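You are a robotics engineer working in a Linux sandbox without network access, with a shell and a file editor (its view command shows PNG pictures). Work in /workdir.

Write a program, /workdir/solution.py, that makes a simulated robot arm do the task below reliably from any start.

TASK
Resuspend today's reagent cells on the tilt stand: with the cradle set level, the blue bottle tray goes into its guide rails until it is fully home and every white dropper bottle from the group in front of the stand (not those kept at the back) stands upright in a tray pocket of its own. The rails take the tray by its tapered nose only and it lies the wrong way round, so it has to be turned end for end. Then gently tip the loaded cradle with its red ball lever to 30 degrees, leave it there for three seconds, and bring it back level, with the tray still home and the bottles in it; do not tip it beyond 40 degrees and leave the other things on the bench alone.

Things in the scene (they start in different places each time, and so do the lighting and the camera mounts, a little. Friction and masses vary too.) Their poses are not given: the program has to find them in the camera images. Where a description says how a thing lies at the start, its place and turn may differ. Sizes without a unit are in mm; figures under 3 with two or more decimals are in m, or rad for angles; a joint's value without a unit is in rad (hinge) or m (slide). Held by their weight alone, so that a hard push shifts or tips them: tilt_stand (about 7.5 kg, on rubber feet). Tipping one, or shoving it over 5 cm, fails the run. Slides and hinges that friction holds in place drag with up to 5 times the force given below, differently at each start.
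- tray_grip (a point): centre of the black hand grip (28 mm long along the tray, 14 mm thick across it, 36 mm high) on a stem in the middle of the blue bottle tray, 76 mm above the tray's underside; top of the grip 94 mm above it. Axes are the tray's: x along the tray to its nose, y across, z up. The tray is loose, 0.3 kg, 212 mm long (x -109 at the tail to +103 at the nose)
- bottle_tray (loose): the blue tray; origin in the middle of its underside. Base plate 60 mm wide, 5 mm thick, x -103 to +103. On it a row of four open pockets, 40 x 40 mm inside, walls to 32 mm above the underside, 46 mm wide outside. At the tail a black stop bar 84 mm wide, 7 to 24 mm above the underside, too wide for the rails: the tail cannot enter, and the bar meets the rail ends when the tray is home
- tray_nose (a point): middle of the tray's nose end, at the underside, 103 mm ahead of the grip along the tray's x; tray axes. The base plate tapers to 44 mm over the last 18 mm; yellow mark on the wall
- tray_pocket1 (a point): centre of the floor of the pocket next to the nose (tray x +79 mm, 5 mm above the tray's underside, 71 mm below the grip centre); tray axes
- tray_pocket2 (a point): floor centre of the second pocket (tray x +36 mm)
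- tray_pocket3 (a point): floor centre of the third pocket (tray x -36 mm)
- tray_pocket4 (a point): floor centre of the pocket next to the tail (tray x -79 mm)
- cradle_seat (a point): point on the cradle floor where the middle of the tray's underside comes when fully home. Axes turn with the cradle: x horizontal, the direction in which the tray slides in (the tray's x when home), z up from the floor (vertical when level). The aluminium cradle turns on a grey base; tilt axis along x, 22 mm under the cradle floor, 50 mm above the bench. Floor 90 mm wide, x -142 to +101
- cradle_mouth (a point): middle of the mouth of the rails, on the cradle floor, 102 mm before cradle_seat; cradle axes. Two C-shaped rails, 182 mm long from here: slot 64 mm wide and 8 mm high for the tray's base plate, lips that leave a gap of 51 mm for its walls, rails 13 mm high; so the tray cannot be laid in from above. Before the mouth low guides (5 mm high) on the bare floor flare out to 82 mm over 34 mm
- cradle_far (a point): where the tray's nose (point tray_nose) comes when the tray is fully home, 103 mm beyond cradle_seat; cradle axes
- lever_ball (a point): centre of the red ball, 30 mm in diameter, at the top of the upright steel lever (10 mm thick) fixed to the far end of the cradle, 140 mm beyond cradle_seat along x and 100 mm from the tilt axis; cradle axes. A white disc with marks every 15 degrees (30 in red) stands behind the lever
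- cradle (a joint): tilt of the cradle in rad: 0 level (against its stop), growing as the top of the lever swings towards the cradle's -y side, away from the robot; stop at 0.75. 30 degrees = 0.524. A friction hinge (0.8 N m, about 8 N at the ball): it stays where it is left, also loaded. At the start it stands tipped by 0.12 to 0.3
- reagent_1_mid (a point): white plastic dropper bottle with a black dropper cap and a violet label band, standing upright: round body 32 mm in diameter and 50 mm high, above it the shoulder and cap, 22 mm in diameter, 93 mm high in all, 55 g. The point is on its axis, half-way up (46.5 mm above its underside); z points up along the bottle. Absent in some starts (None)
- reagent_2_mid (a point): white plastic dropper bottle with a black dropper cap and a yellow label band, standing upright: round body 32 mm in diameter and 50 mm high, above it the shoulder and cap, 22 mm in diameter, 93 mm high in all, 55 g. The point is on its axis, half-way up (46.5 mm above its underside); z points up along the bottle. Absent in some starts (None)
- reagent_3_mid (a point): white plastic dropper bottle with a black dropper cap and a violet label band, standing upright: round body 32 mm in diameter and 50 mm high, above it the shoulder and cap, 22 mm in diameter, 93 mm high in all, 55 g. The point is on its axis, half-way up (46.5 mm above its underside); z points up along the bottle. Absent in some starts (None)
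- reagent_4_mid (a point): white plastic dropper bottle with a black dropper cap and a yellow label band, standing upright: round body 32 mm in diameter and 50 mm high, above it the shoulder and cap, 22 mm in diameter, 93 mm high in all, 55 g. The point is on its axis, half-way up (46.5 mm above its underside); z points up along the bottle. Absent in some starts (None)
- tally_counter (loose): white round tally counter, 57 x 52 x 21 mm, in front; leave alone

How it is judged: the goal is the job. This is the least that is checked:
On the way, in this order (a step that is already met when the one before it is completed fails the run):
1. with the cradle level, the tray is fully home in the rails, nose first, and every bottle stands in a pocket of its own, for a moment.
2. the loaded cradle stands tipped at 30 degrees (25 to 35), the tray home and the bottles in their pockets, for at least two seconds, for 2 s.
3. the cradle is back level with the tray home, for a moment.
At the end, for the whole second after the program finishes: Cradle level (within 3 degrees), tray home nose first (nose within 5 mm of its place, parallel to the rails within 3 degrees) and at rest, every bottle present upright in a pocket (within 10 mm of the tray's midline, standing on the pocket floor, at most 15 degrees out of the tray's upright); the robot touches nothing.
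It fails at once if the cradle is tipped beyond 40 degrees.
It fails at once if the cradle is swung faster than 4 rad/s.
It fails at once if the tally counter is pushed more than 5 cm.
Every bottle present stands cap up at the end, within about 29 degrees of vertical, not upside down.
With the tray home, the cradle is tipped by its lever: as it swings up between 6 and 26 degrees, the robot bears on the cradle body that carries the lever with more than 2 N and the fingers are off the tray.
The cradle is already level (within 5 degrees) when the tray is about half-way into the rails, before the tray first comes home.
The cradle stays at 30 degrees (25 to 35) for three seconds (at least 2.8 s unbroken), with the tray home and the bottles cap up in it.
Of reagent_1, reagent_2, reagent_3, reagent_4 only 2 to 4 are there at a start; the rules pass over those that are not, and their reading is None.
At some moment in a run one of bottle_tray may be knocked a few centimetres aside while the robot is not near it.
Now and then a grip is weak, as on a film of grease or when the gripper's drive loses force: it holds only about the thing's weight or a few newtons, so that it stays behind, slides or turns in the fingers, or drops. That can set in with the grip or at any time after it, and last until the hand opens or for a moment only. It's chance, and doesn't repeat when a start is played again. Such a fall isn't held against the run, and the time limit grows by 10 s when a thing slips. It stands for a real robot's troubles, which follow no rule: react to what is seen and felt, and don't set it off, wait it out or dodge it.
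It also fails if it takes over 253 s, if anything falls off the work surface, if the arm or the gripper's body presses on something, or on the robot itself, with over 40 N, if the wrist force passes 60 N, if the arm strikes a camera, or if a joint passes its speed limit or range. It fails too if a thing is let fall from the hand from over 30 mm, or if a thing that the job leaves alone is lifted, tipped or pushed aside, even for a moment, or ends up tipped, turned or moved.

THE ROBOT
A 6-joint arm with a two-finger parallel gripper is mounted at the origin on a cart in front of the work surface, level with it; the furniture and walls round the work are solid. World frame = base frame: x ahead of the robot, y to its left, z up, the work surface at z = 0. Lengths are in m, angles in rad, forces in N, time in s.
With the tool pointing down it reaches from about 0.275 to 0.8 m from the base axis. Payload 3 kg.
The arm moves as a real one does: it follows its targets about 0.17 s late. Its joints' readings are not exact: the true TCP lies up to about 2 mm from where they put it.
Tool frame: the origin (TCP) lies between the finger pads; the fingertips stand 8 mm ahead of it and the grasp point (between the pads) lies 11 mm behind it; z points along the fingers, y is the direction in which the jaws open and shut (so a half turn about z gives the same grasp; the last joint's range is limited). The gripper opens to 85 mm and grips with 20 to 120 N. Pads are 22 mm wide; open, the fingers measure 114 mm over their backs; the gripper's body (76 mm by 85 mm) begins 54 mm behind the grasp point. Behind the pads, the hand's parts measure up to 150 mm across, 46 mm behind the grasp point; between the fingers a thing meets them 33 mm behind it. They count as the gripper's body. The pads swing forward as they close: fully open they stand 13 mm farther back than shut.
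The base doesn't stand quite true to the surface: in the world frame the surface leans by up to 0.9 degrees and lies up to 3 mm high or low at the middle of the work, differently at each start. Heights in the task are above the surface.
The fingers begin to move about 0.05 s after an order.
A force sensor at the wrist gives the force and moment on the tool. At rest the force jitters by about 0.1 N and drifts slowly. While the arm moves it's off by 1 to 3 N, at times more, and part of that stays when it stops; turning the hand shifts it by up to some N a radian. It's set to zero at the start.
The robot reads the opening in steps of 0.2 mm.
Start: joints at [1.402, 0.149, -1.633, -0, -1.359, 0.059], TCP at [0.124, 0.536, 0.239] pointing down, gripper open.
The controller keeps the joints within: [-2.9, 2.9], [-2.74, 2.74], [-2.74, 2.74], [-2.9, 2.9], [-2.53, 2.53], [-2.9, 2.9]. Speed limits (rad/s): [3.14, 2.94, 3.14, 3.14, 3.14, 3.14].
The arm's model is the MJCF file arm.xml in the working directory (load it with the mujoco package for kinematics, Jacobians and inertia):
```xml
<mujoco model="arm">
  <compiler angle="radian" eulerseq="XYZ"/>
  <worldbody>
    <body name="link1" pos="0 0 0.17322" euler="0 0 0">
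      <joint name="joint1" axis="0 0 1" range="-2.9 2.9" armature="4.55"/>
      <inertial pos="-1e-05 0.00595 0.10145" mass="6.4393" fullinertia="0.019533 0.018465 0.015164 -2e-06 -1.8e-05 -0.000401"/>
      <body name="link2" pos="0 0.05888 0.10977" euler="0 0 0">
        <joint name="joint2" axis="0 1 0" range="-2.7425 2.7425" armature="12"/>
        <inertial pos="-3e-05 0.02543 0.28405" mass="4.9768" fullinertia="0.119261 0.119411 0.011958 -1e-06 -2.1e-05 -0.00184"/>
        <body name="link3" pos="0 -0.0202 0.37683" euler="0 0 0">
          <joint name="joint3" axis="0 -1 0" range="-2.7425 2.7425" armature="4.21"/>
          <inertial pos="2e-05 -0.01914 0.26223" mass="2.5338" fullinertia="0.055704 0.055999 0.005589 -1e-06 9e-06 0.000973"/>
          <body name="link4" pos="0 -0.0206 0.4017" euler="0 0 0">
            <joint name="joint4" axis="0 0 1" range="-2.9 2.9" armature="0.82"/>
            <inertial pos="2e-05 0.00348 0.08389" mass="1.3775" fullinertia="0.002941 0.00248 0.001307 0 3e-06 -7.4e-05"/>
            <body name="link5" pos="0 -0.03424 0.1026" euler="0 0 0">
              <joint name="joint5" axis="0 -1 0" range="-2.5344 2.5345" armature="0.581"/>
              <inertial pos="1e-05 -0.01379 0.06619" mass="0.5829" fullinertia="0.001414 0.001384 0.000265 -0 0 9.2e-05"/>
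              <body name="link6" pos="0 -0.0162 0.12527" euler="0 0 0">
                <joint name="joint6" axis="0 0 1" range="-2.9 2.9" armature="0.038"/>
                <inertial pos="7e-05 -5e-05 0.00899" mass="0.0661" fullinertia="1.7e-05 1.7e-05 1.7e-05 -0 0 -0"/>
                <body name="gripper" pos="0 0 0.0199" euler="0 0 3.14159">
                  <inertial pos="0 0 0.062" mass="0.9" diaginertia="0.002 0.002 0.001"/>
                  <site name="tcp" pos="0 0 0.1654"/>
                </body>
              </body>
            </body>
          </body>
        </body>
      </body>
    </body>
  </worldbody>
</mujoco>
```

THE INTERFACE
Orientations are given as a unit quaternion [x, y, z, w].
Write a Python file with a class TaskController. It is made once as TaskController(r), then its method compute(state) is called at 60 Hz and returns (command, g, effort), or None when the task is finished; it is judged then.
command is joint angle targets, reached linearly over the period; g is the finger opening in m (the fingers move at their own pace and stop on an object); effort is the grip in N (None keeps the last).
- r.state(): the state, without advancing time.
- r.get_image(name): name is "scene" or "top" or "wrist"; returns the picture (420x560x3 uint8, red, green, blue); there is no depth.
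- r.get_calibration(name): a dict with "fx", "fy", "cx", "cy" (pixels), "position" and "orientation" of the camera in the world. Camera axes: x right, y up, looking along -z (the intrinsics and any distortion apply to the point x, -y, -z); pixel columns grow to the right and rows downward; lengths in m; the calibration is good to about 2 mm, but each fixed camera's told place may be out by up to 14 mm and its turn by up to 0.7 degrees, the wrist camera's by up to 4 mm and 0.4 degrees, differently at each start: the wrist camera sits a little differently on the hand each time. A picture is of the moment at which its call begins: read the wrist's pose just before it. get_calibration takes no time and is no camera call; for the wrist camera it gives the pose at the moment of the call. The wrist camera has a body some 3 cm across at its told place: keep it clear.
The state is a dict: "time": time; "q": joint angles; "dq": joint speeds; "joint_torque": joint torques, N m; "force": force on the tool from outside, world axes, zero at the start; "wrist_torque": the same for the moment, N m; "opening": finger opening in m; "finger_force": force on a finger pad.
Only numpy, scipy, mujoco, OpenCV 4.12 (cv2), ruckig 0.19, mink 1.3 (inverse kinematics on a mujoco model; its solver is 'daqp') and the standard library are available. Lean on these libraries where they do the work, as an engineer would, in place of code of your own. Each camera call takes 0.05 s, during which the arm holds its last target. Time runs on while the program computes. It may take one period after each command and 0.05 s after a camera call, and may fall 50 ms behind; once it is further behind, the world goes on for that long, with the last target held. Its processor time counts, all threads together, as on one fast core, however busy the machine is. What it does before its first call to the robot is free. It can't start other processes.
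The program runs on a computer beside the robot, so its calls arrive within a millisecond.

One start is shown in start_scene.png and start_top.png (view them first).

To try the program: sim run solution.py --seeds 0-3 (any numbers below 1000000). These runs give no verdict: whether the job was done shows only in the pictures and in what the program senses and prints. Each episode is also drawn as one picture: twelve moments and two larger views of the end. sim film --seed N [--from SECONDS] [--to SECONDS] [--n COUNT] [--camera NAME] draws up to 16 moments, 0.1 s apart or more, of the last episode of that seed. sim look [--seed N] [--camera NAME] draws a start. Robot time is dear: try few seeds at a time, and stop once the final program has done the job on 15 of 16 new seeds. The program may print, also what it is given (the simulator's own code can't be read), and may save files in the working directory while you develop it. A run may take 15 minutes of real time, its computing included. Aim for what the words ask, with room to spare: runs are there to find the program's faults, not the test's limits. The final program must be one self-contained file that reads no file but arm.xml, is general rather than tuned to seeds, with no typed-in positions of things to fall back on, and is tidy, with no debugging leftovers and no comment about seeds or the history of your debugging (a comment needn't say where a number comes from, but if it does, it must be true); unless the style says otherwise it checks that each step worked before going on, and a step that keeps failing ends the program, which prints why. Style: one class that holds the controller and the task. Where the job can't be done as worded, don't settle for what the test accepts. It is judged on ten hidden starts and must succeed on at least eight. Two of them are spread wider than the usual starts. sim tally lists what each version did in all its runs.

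View /workdir/start_scene.png

View /workdir/start_top.png

```bash
cd /workdir; ls -la; sim --help; sim run --help; sim look --help; sim film --help; nproc; python -V
```

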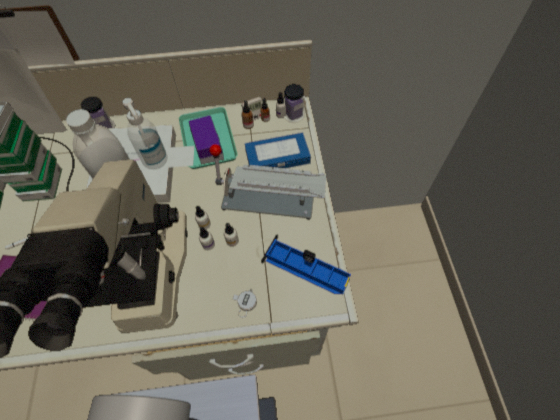

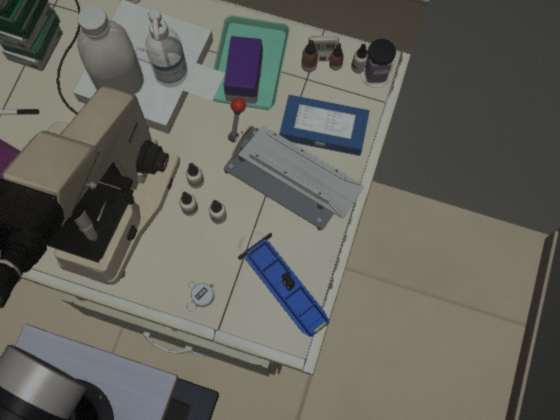

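```text
total 700
drwxr-xr-x  3 agent agent   4096 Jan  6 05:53 .
drwxr-xr-x 23 root  root    4096 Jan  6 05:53 ..
-rw-r--r--  1 agent agent   2088 Jan  1  1970 arm.xml
drwxr-xr-x  2 agent agent   4096 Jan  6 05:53 pics
-rw-r--r--  1 agent agent 361778 Jan  1  1970 start_scene.png
-rw-r--r--  1 agent agent 331929 Jan  1  1970 start_top.png
usage: sim [-h] {run,look,film,tally} ...

positional arguments:
  {run,look,film,tally}

options:
  -h, --help            show this help message and exit
usage: sim run [-h] [--seeds SEEDS] [--film] program

positional arguments:
  program

options:
  -h, --help     show this help message and exit
  --seeds SEEDS
  --film
usage: sim look [-h] [--seed SEED] [--camera CAMERA]

options:
  -h, --help       show this help message and exit
  --seed SEED
  --camera CAMERA
usage: sim film [-h] [--seed SEED] [--from START] [--to STOP] [--n N]
                [--camera CAMERA]

options:
  -h, --help       show this help message and exit
  --seed SEED
  --from START
  --to STOP
  --n N
  --camera CAMERA
4
Python 3.13.15
```

```bash
cd /workdir; for s in 1 2 3 4 5 6; do sim look --seed $s --camera top; done; sim look --seed 1 --camera wrist; sim look --seed 1; ls -la pics; sim tally
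```

```text
picture: /workdir/pics/look_1.png
picture: /workdir/pics/look_2.png
picture: /workdir/pics/look_3.png
picture: /workdir/pics/look_4.png
picture: /workdir/pics/look_5.png
picture: /workdir/pics/look_6.png
picture: /workdir/pics/look_7.png
picture: /workdir/pics/look_8.png
total 2704
drwxr-xr-x 2 agent agent   4096 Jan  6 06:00 .
drwxr-xr-x 3 agent agent   4096 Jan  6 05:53 ..
-rw-r--r-- 1 agent agent 333927 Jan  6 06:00 look_1.png
-rw-r--r-- 1 agent agent 341309 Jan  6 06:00 look_2.png
-rw-r--r-- 1 agent agent 342805 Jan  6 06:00 look_3.png
-rw-r--r-- 1 agent agent 333816 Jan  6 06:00 look_4.png
-rw-r--r-- 1 agent agent 338875 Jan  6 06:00 look_5.png
-rw-r--r-- 1 agent agent 334979 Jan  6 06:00 look_6.png
-rw-r--r-- 1 agent agent 367598 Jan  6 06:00 look_7.png
-rw-r--r-- 1 agent agent 353569 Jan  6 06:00 look_8.png
no runs yet
```

```bash
cd /workdir; mkdir -p dev; python -c "
import cv2,numpy as np
I=[cv2.imread(f'pics/look_{i}.png') for i in range(1,9)]
print([i.shape for i in I])
I.append(cv2.imread('start_top.png'))
cv2.imwrite('dev/m.png',np.vstack([np.hstack(I[k:k+3]) for k in (0,3,6)]))
"
```

View /workdir/dev/m.png

```text
[(420, 560, 3), (420, 560, 3), (420, 560, 3), (420, 560, 3), (420, 560, 3), (420, 560, 3), (420, 560, 3), (420, 560, 3)]
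```

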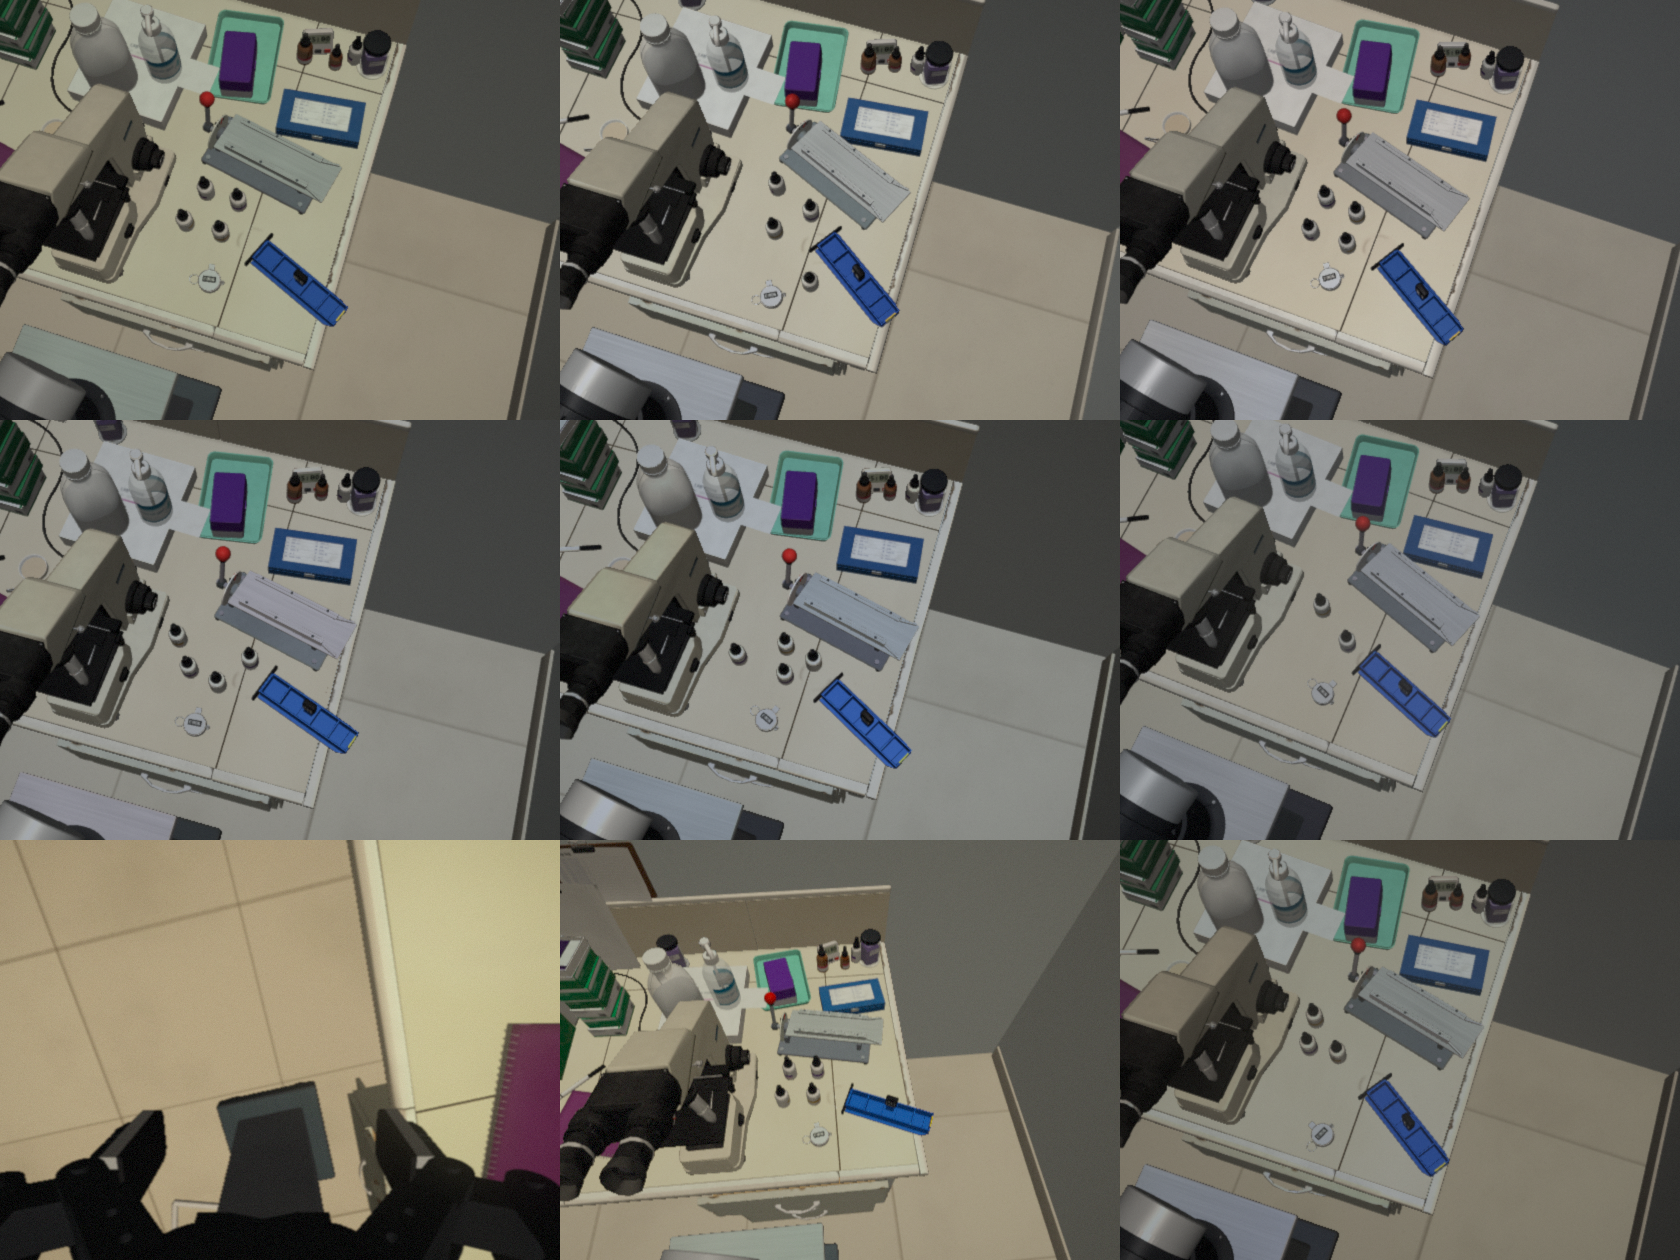

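```bash
cd /workdir; cat > dev/p0.py <<'E'
import numpy as np, pickle, time, os
class TaskController:
    def __init__(s,r): s.r=r
    def compute(s,st):
        d={}
        for n in ('top','scene','wrist'):
            d[n]=(s.r.get_calibration(n),s.r.get_image(n)); print(n,d[n][0])
        print(st, os.getcwd())
        d['st']=st
        pickle.dump(d,open('/workdir/dev/p0_%d.pkl'%(abs(d['top'][0]['position'][0])*1e6),'wb'))
        return None
E
sim run dev/p0.py --seeds 0-3; ls dev pics
```

```text
seed 0: ran (1.45 s)
  peaks (forces smoothed over 0.04 s; joint_speed as a share of its limit): {'wrist_N': 0.03, 'joint_speed': 0.0}
  printed:
    top {'fx': 696.4973773212802, 'fy': 696.4973773212802, 'cx': 277.6817526621311, 'cy': 216.2885961654224, 'position': array([ 0.11423511, -0.3792807 ,  1.36341324]), 'orientation': array([ 0.1318377 , -0.09065349, -0.57974323,  0.79893589])}
    scene {'fx': 392.470390102036, 'fy': 392.470390102036, 'cx': 285.3831313322035, 'cy': 209.01367782854598, 'position': array([ 0.01602688, -0.2329378 ,  0.90490426]), 'orientation': array([-0.17917565,  0.18374998,  0.7315593 , -0.63162728])}
    wrist {'fx': 350.05235769486194, 'fy': 350.05235769486194, 'cx': 280.853008544197, 'cy': 211.43472629185854, 'position': array([0.14179145, 0.6002739 , 0.37282506]), 'orientation': array([-0.13199421,  0.01569158, -0.11212722,  0.98476332])}
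    {'time': 0.0, 'q': array([ 1.40189815e+00,  1.49609148e-01, -1.63353746e+00,  8.05064344e-05,
           -1.35949545e+00,  5.88932715e-02]), 'dq': array([ 0.00063744, -0.00030237, -0.00149521, -0.00041743, -0.00112584,
           -0.00014721]), 'joint_torque': array([-4.58480585e-03, -3.48753519e+01,  2.52751081e+01, -7.00482485e-01,
           -3.14136091e-02,  5.42411091e-03]), 'force': array([0., 0., 0.]), 'wrist_torque': array([-7.25016618e-05, -1.02012154e-03,  6.17082131e-04]), 'finger_force': 0.0, 'opening': 0.08536} /workdir
seed 1: ran (1.45 s)
  peaks (forces smoothed over 0.04 s; joint_speed as a share of its limit): {'wrist_N': 0.02, 'joint_speed': 0.0}
  printed:
    top {'fx': 696.4973773212802, 'fy': 696.4973773212802, 'cx': 277.6817526621311, 'cy': 216.2885961654224, 'position': array([ 0.12056731, -0.37445356,  1.35547386]), 'orientation': array([ 0.11924184, -0.07697853, -0.58879377,  0.79572456])}
    scene {'fx': 392.470390102036, 'fy': 392.470390102036, 'cx': 285.3831313322035, 'cy': 209.01367782854598, 'position': array([ 0.04659596, -0.20392414,  0.90230982]), 'orientation': array([-0.17998405,  0.1913985 ,  0.71063795, -0.65266075])}
    wrist {'fx': 350.05235769486194, 'fy': 350.05235769486194, 'cx': 280.853008544197, 'cy': 211.43472629185854, 'position': array([0.1417811 , 0.60027446, 0.37282408]), 'orientation': array([-0.1319943 ,  0.01569206, -0.11212082,  0.98476402])}
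    {'time': 0.0, 'q': array([ 1.40191439e+00,  1.49605943e-01, -1.63354403e+00,  7.99583078e-05,
           -1.35949859e+00,  5.89015414e-02]), 'dq': array([-0.00026954,  0.00031315, -0.00124324,  0.0003825 ,  0.00225067,
            0.00096708]), 'joint_torque': array([-3.14945179e-01, -2.51989372e+01,  2.53756852e+01, -7.22701654e-01,
            7.99687123e-03,  1.25382631e-02]), 'force': array([0., 0., 0.]), 'wrist_torque': array([0.01182379, 0.00788207, 0.00445533]), 'finger_force': 0.0, 'opening': 0.08536} /workdir
seed 2: ran (1.45 s)
  peaks (forces smoothed over 0.04 s; joint_speed as a share of its limit): {'wrist_N': 0.02, 'joint_speed': 0.0}
  printed:
    top {'fx': 696.4973773212802, 'fy': 696.4973773212802, 'cx': 277.6817526621311, 'cy': 216.2885961654224, 'position': array([ 0.09338796, -0.40135042,  1.38551423]), 'orientation': array([ 0.13558697, -0.0869374 , -0.58639594,  0.79385003])}
    scene {'fx': 392.470390102036, 'fy': 392.470390102036, 'cx': 285.3831313322035, 'cy': 209.01367782854598, 'position': array([ 0.00617862, -0.22862297,  0.90099851]), 'orientation': array([-0.18309692,  0.18922171,  0.71690196, -0.64554027])}
    wrist {'fx': 350.05235769486194, 'fy': 350.05235769486194, 'cx': 280.853008544197, 'cy': 211.43472629185854, 'position': array([0.14178748, 0.60027871, 0.37281629]), 'orientation': array([-0.13199408,  0.01569145, -0.11212891,  0.98476314])}
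    {'time': 0.0, 'q': array([ 1.40190179e+00,  1.49613474e-01, -1.63353932e+00,  7.92435664e-05,
           -1.35949697e+00,  5.89039541e-02]), 'dq': array([-0.00021556, -0.00050298,  0.00101434,  0.00030479,  0.00023556,
           -0.00067685]), 'joint_torque': array([ 7.61215898e-02, -3.49977045e+01,  2.00753811e+01, -6.94819668e-01,
           -3.58260294e-02, -9.67736129e-03]), 'force': array([0., 0., 0.]), 'wrist_torque': array([-0.00018151,  0.00171774,  0.00129534]), 'finger_force': 0.0, 'opening': 0.08536} /workdir
seed 3: ran (1.45 s)
  peaks (forces smoothed over 0.04 s; joint_speed as a share of its limit): {'wrist_N': 0.03, 'joint_speed': 0.0}
  printed:
    top {'fx': 696.4973773212802, 'fy': 696.4973773212802, 'cx': 277.6817526621311, 'cy': 216.2885961654224, 'position': array([ 0.09085637, -0.39279189,  1.37309736]), 'orientation': array([ 0.12845616, -0.09195087, -0.56638651,  0.80885745])}
    scene {'fx': 392.470390102036, 'fy': 392.470390102036, 'cx': 285.3831313322035, 'cy': 209.01367782854598, 'position': array([ 0.00727984, -0.2096531 ,  0.89814468]), 'orientation': array([-0.18288265,  0.19874924,  0.6937379 , -0.66766789])}
    wrist {'fx': 350.05235769486194, 'fy': 350.05235769486194, 'cx': 280.853008544197, 'cy': 211.43472629185854, 'position': array([0.14179993, 0.6002735 , 0.37282388]), 'orientation': array([-0.13199406,  0.01569068, -0.11213506,  0.98476246])}
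    {'time': 0.0, 'q': array([ 1.40188618e+00,  1.49610819e-01, -1.63354325e+00,  7.58632026e-05,
           -1.35949070e+00,  5.88996276e-02]), 'dq': array([-0.00057059,  0.00034815, -0.00015691,  0.00102415, -0.00065502,
           -0.0004683 ]), 'joint_torque': array([ 3.76115547e-01, -3.48705991e+01,  2.52826423e+01, -6.51873145e-01,
           -2.08883669e-02, -1.92107229e-03]), 'force': array([0., 0., 0.]), 'wrist_torque': array([-0.00930821,  0.00145792,  0.00709588]), 'finger_force': 0.0, 'opening': 0.08536} /workdir
4 run
dev:
m.png
p0.py
p0_114235.pkl
p0_120567.pkl
p0_90856.pkl
p0_93387.pkl

pics:
look_1.png
look_2.png
look_3.png
look_4.png
look_5.png
look_6.png
look_7.png
look_8.png
```

```bash
cd /workdir; cat > dev/u.py <<'E'
import numpy as np, cv2, pickle, mujoco
from scipy.spatial.transform import Rotation as Rot
np.set_printoptions(precision=4,suppress=True,linewidth=150)
def RC(c): return Rot.from_quat(c['orientation']).as_matrix()@np.diag([1,-1,-1])
def proj(c,P):
    p=(np.asarray(P)-c['position'])@RC(c)
    return np.stack([c['fx']*p[...,0]/p[...,2]+c['cx'],c['fy']*p[...,1]/p[...,2]+c['cy']],-1)
def ray(c,u):
    d=RC(c)@np.array([(u[0]-c['cx'])/c['fx'],(u[1]-c['cy'])/c['fy'],1]); return d/np.linalg.norm(d)
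def onz(c,u,z):
    d=ray(c,u); return c['position']+d*(z-c['position'][2])/d[2]
def tri(obs):
    A=0;b=0
    for c,u in obs:
        d=ray(c,u);M=np.eye(3)-np.outer(d,d);A=A+M;b=b+M@c['position']
    p=np.linalg.solve(A,b); return p,[np.round(proj(c,p)-u,1) for c,u in obs]
def ortho(c,im,z,x0=0.1,x1=0.9,y0=-0.6,y1=0.4,res=0.001,grid=True):
    X,Y=np.meshgrid(np.arange(x1,x0,-res),np.arange(y1,y0,-res),indexing='ij')
    uv=proj(c,np.stack([X,Y,X*0+z],-1)).astype('f4')
    o=cv2.remap(im,uv[...,0],uv[...,1],cv2.INTER_CUBIC)[...,::-1].copy()
    if grid:
      for x in np.arange(np.ceil(x0*10)/10,x1,0.1):
        r=int((x1-x)/res);cv2.line(o,(0,r),(o.shape[1],r),(0,255,255),1);cv2.putText(o,'%.1f'%x,(0,r),0,.5,(0,0,255))
      for y in np.arange(np.ceil(y0*10)/10,y1,0.1):
        r=int((y1-y)/res);cv2.line(o,(r,0),(r,o.shape[0]),(0,255,255),1);cv2.putText(o,'%.1f'%y,(r,12),0,.5,(0,0,255))
    return o
m=mujoco.MjModel.from_xml_path('/workdir/arm.xml');d_=mujoco.MjData(m)
def fk(q):
    d_.qpos[:]=q;mujoco.mj_kinematics(m,d_);return d_.site_xpos[0].copy(),d_.site_xmat[0].reshape(3,3).copy()
E
cd dev; python -c "
from u import *
D=pickle.load(open('p0_114235.pkl','rb'))
cv2.imwrite('a.png',ortho(*D['top'],0))
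cv2.imwrite('b.png',np.hstack([cv2.resize(D[n][1][...,::-1],None,fx=2,fy=2,interpolation=cv2.INTER_CUBIC)[:,:860] for n in ('top','scene')]))
p,R=fk(D['st']['q']);c=D['wrist'][0];print(p,R,R.T@(c['position']-p),R.T@RC(c),d_.xpos,sep='\n')
"
```

View /workdir/dev/a.png

View /workdir/dev/b.png

```text
[0.1241 0.5356 0.2388]
[[ 0.2258  0.9742 -0.0003]
 [ 0.9742 -0.2258 -0.001 ]
 [-0.0011 -0.     -1.    ]]
[ 0.0669  0.0026 -0.1341]
[[ 0.0009 -0.9649 -0.2625]
 [ 1.      0.0012 -0.001 ]
 [ 0.0013 -0.2625  0.9649]]
[[ 0.      0.      0.    ]
 [ 0.      0.      0.1732]
 [-0.058   0.0099  0.283 ]
 [-0.0287  0.0619  0.6556]
 [ 0.0576  0.4455  0.5709]
 [ 0.1082  0.5386  0.5493]
 [ 0.1242  0.5358  0.4241]
 [ 0.1242  0.5357  0.4042]]
```

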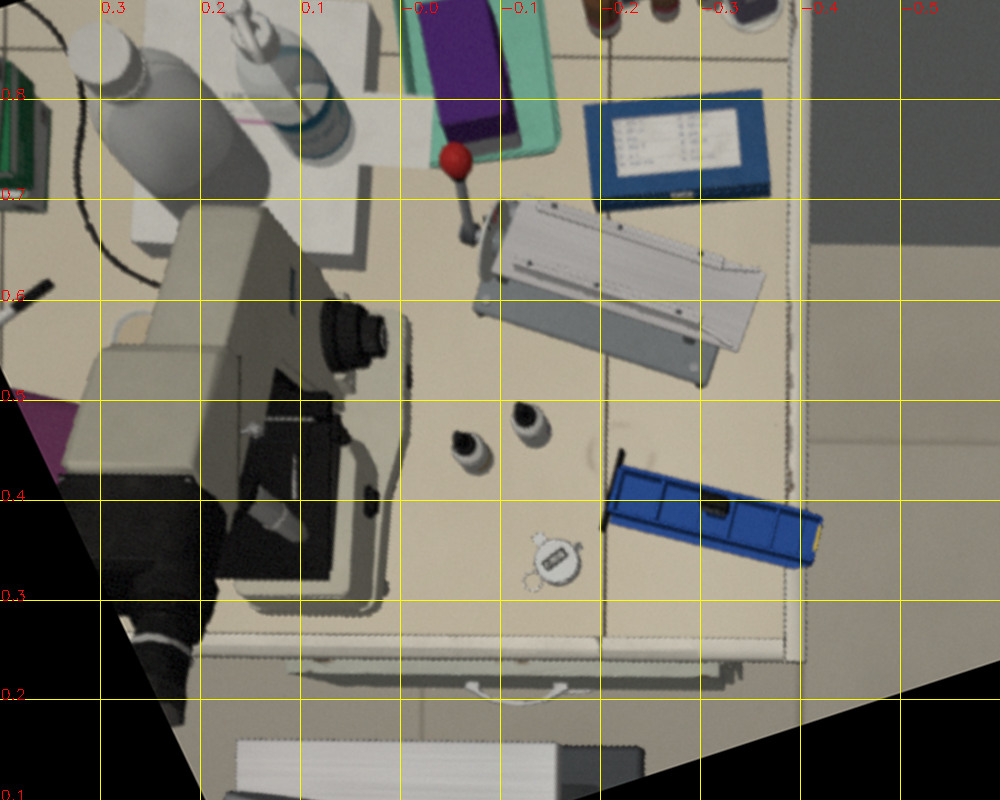

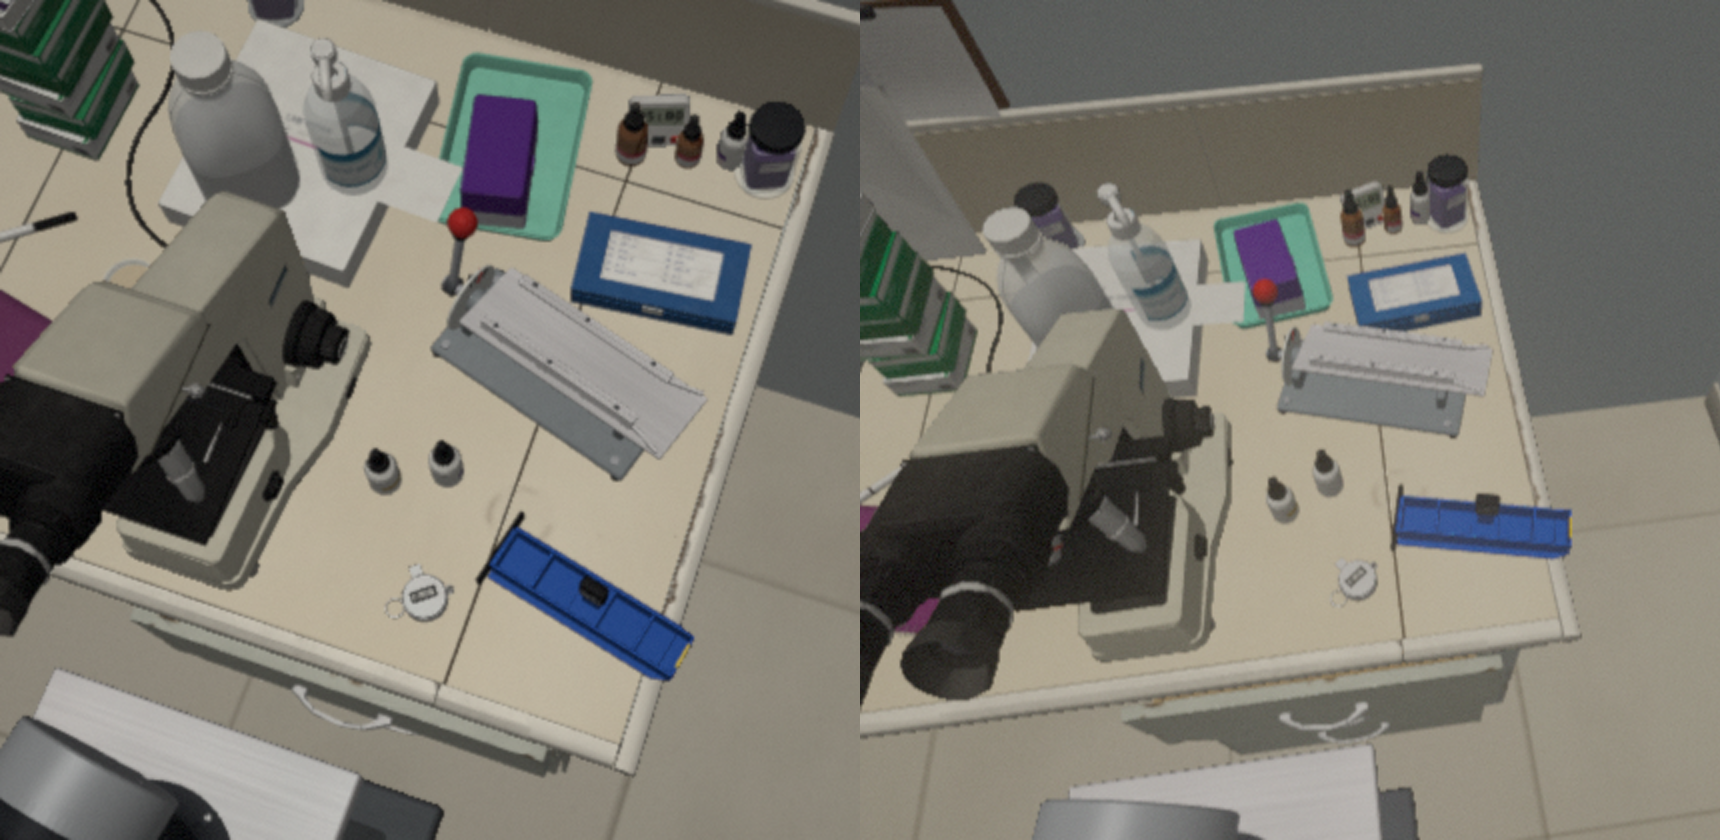

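```bash
cd /workdir/dev; python -c "
from u import *
import glob
D=pickle.load(open('p0_114235.pkl','rb'))
T,S=D['top'][0],D['scene'][0]
for n,a,b in [('head front',(85,422),(1035,455)),('head back',(172,312),(1043,368)),('arm back',(275,212),(1120,312)),('eye',(0,610),(950,655)),('ring',(22,545),(970,585)),('knob',(338,347),(1208,423)),('ball',(462,223),(1265,292)),('stage',(208,541),(1172,604)),('cap',(377,455),(1277,483))]:
    print(n,tri([(T,np.array(a)/2-.25),(S,(np.array(b)-[860,0])/2-.25)]))
cv2.imwrite('a.png',np.vstack([np.hstack([pickle.load(open(f,'rb'))[n][1][...,::-1] for f in sorted(glob.glob('p0*pkl'))[:3]]) for n in ('scene','top','wrist')]))
"
```

View /workdir/dev/a.png

```text
head front (array([0.3195, 0.0474, 0.3985]), [array([7.8, 1.8]), array([-8.5,  0.8])])
head back (array([0.4343, 0.0592, 0.3486]), [array([-2.9, -0.5]), array([ 2.8, -0.3])])
arm back (array([0.5984, 0.0591, 0.2146]), [array([0.9, 0.3]), array([-0.8, -0. ])])
eye (array([0.1675, 0.0454, 0.4376]), [array([-3.6,  0.4]), array([ 4.2, -2. ])])
ring (array([0.2173, 0.0566, 0.4164]), [array([-0.5,  0. ]), array([ 0.6, -0.2])])
knob (array([0.5516, 0.0108, 0.0312]), [array([0.3, 0.2]), array([-0.3, -0. ])])
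ball (array([ 0.6873, -0.0839,  0.1123]), [array([0.7, 0.4]), array([-0.6, -0.1])])
stage (array([0.3206, 0.0571, 0.0251]), [array([2.2, 0.9]), array([-2.1,  0. ])])
cap (array([ 0.4539, -0.0712,  0.0306]), [array([1.6, 1. ]), array([-1.6, -0.3])])
```

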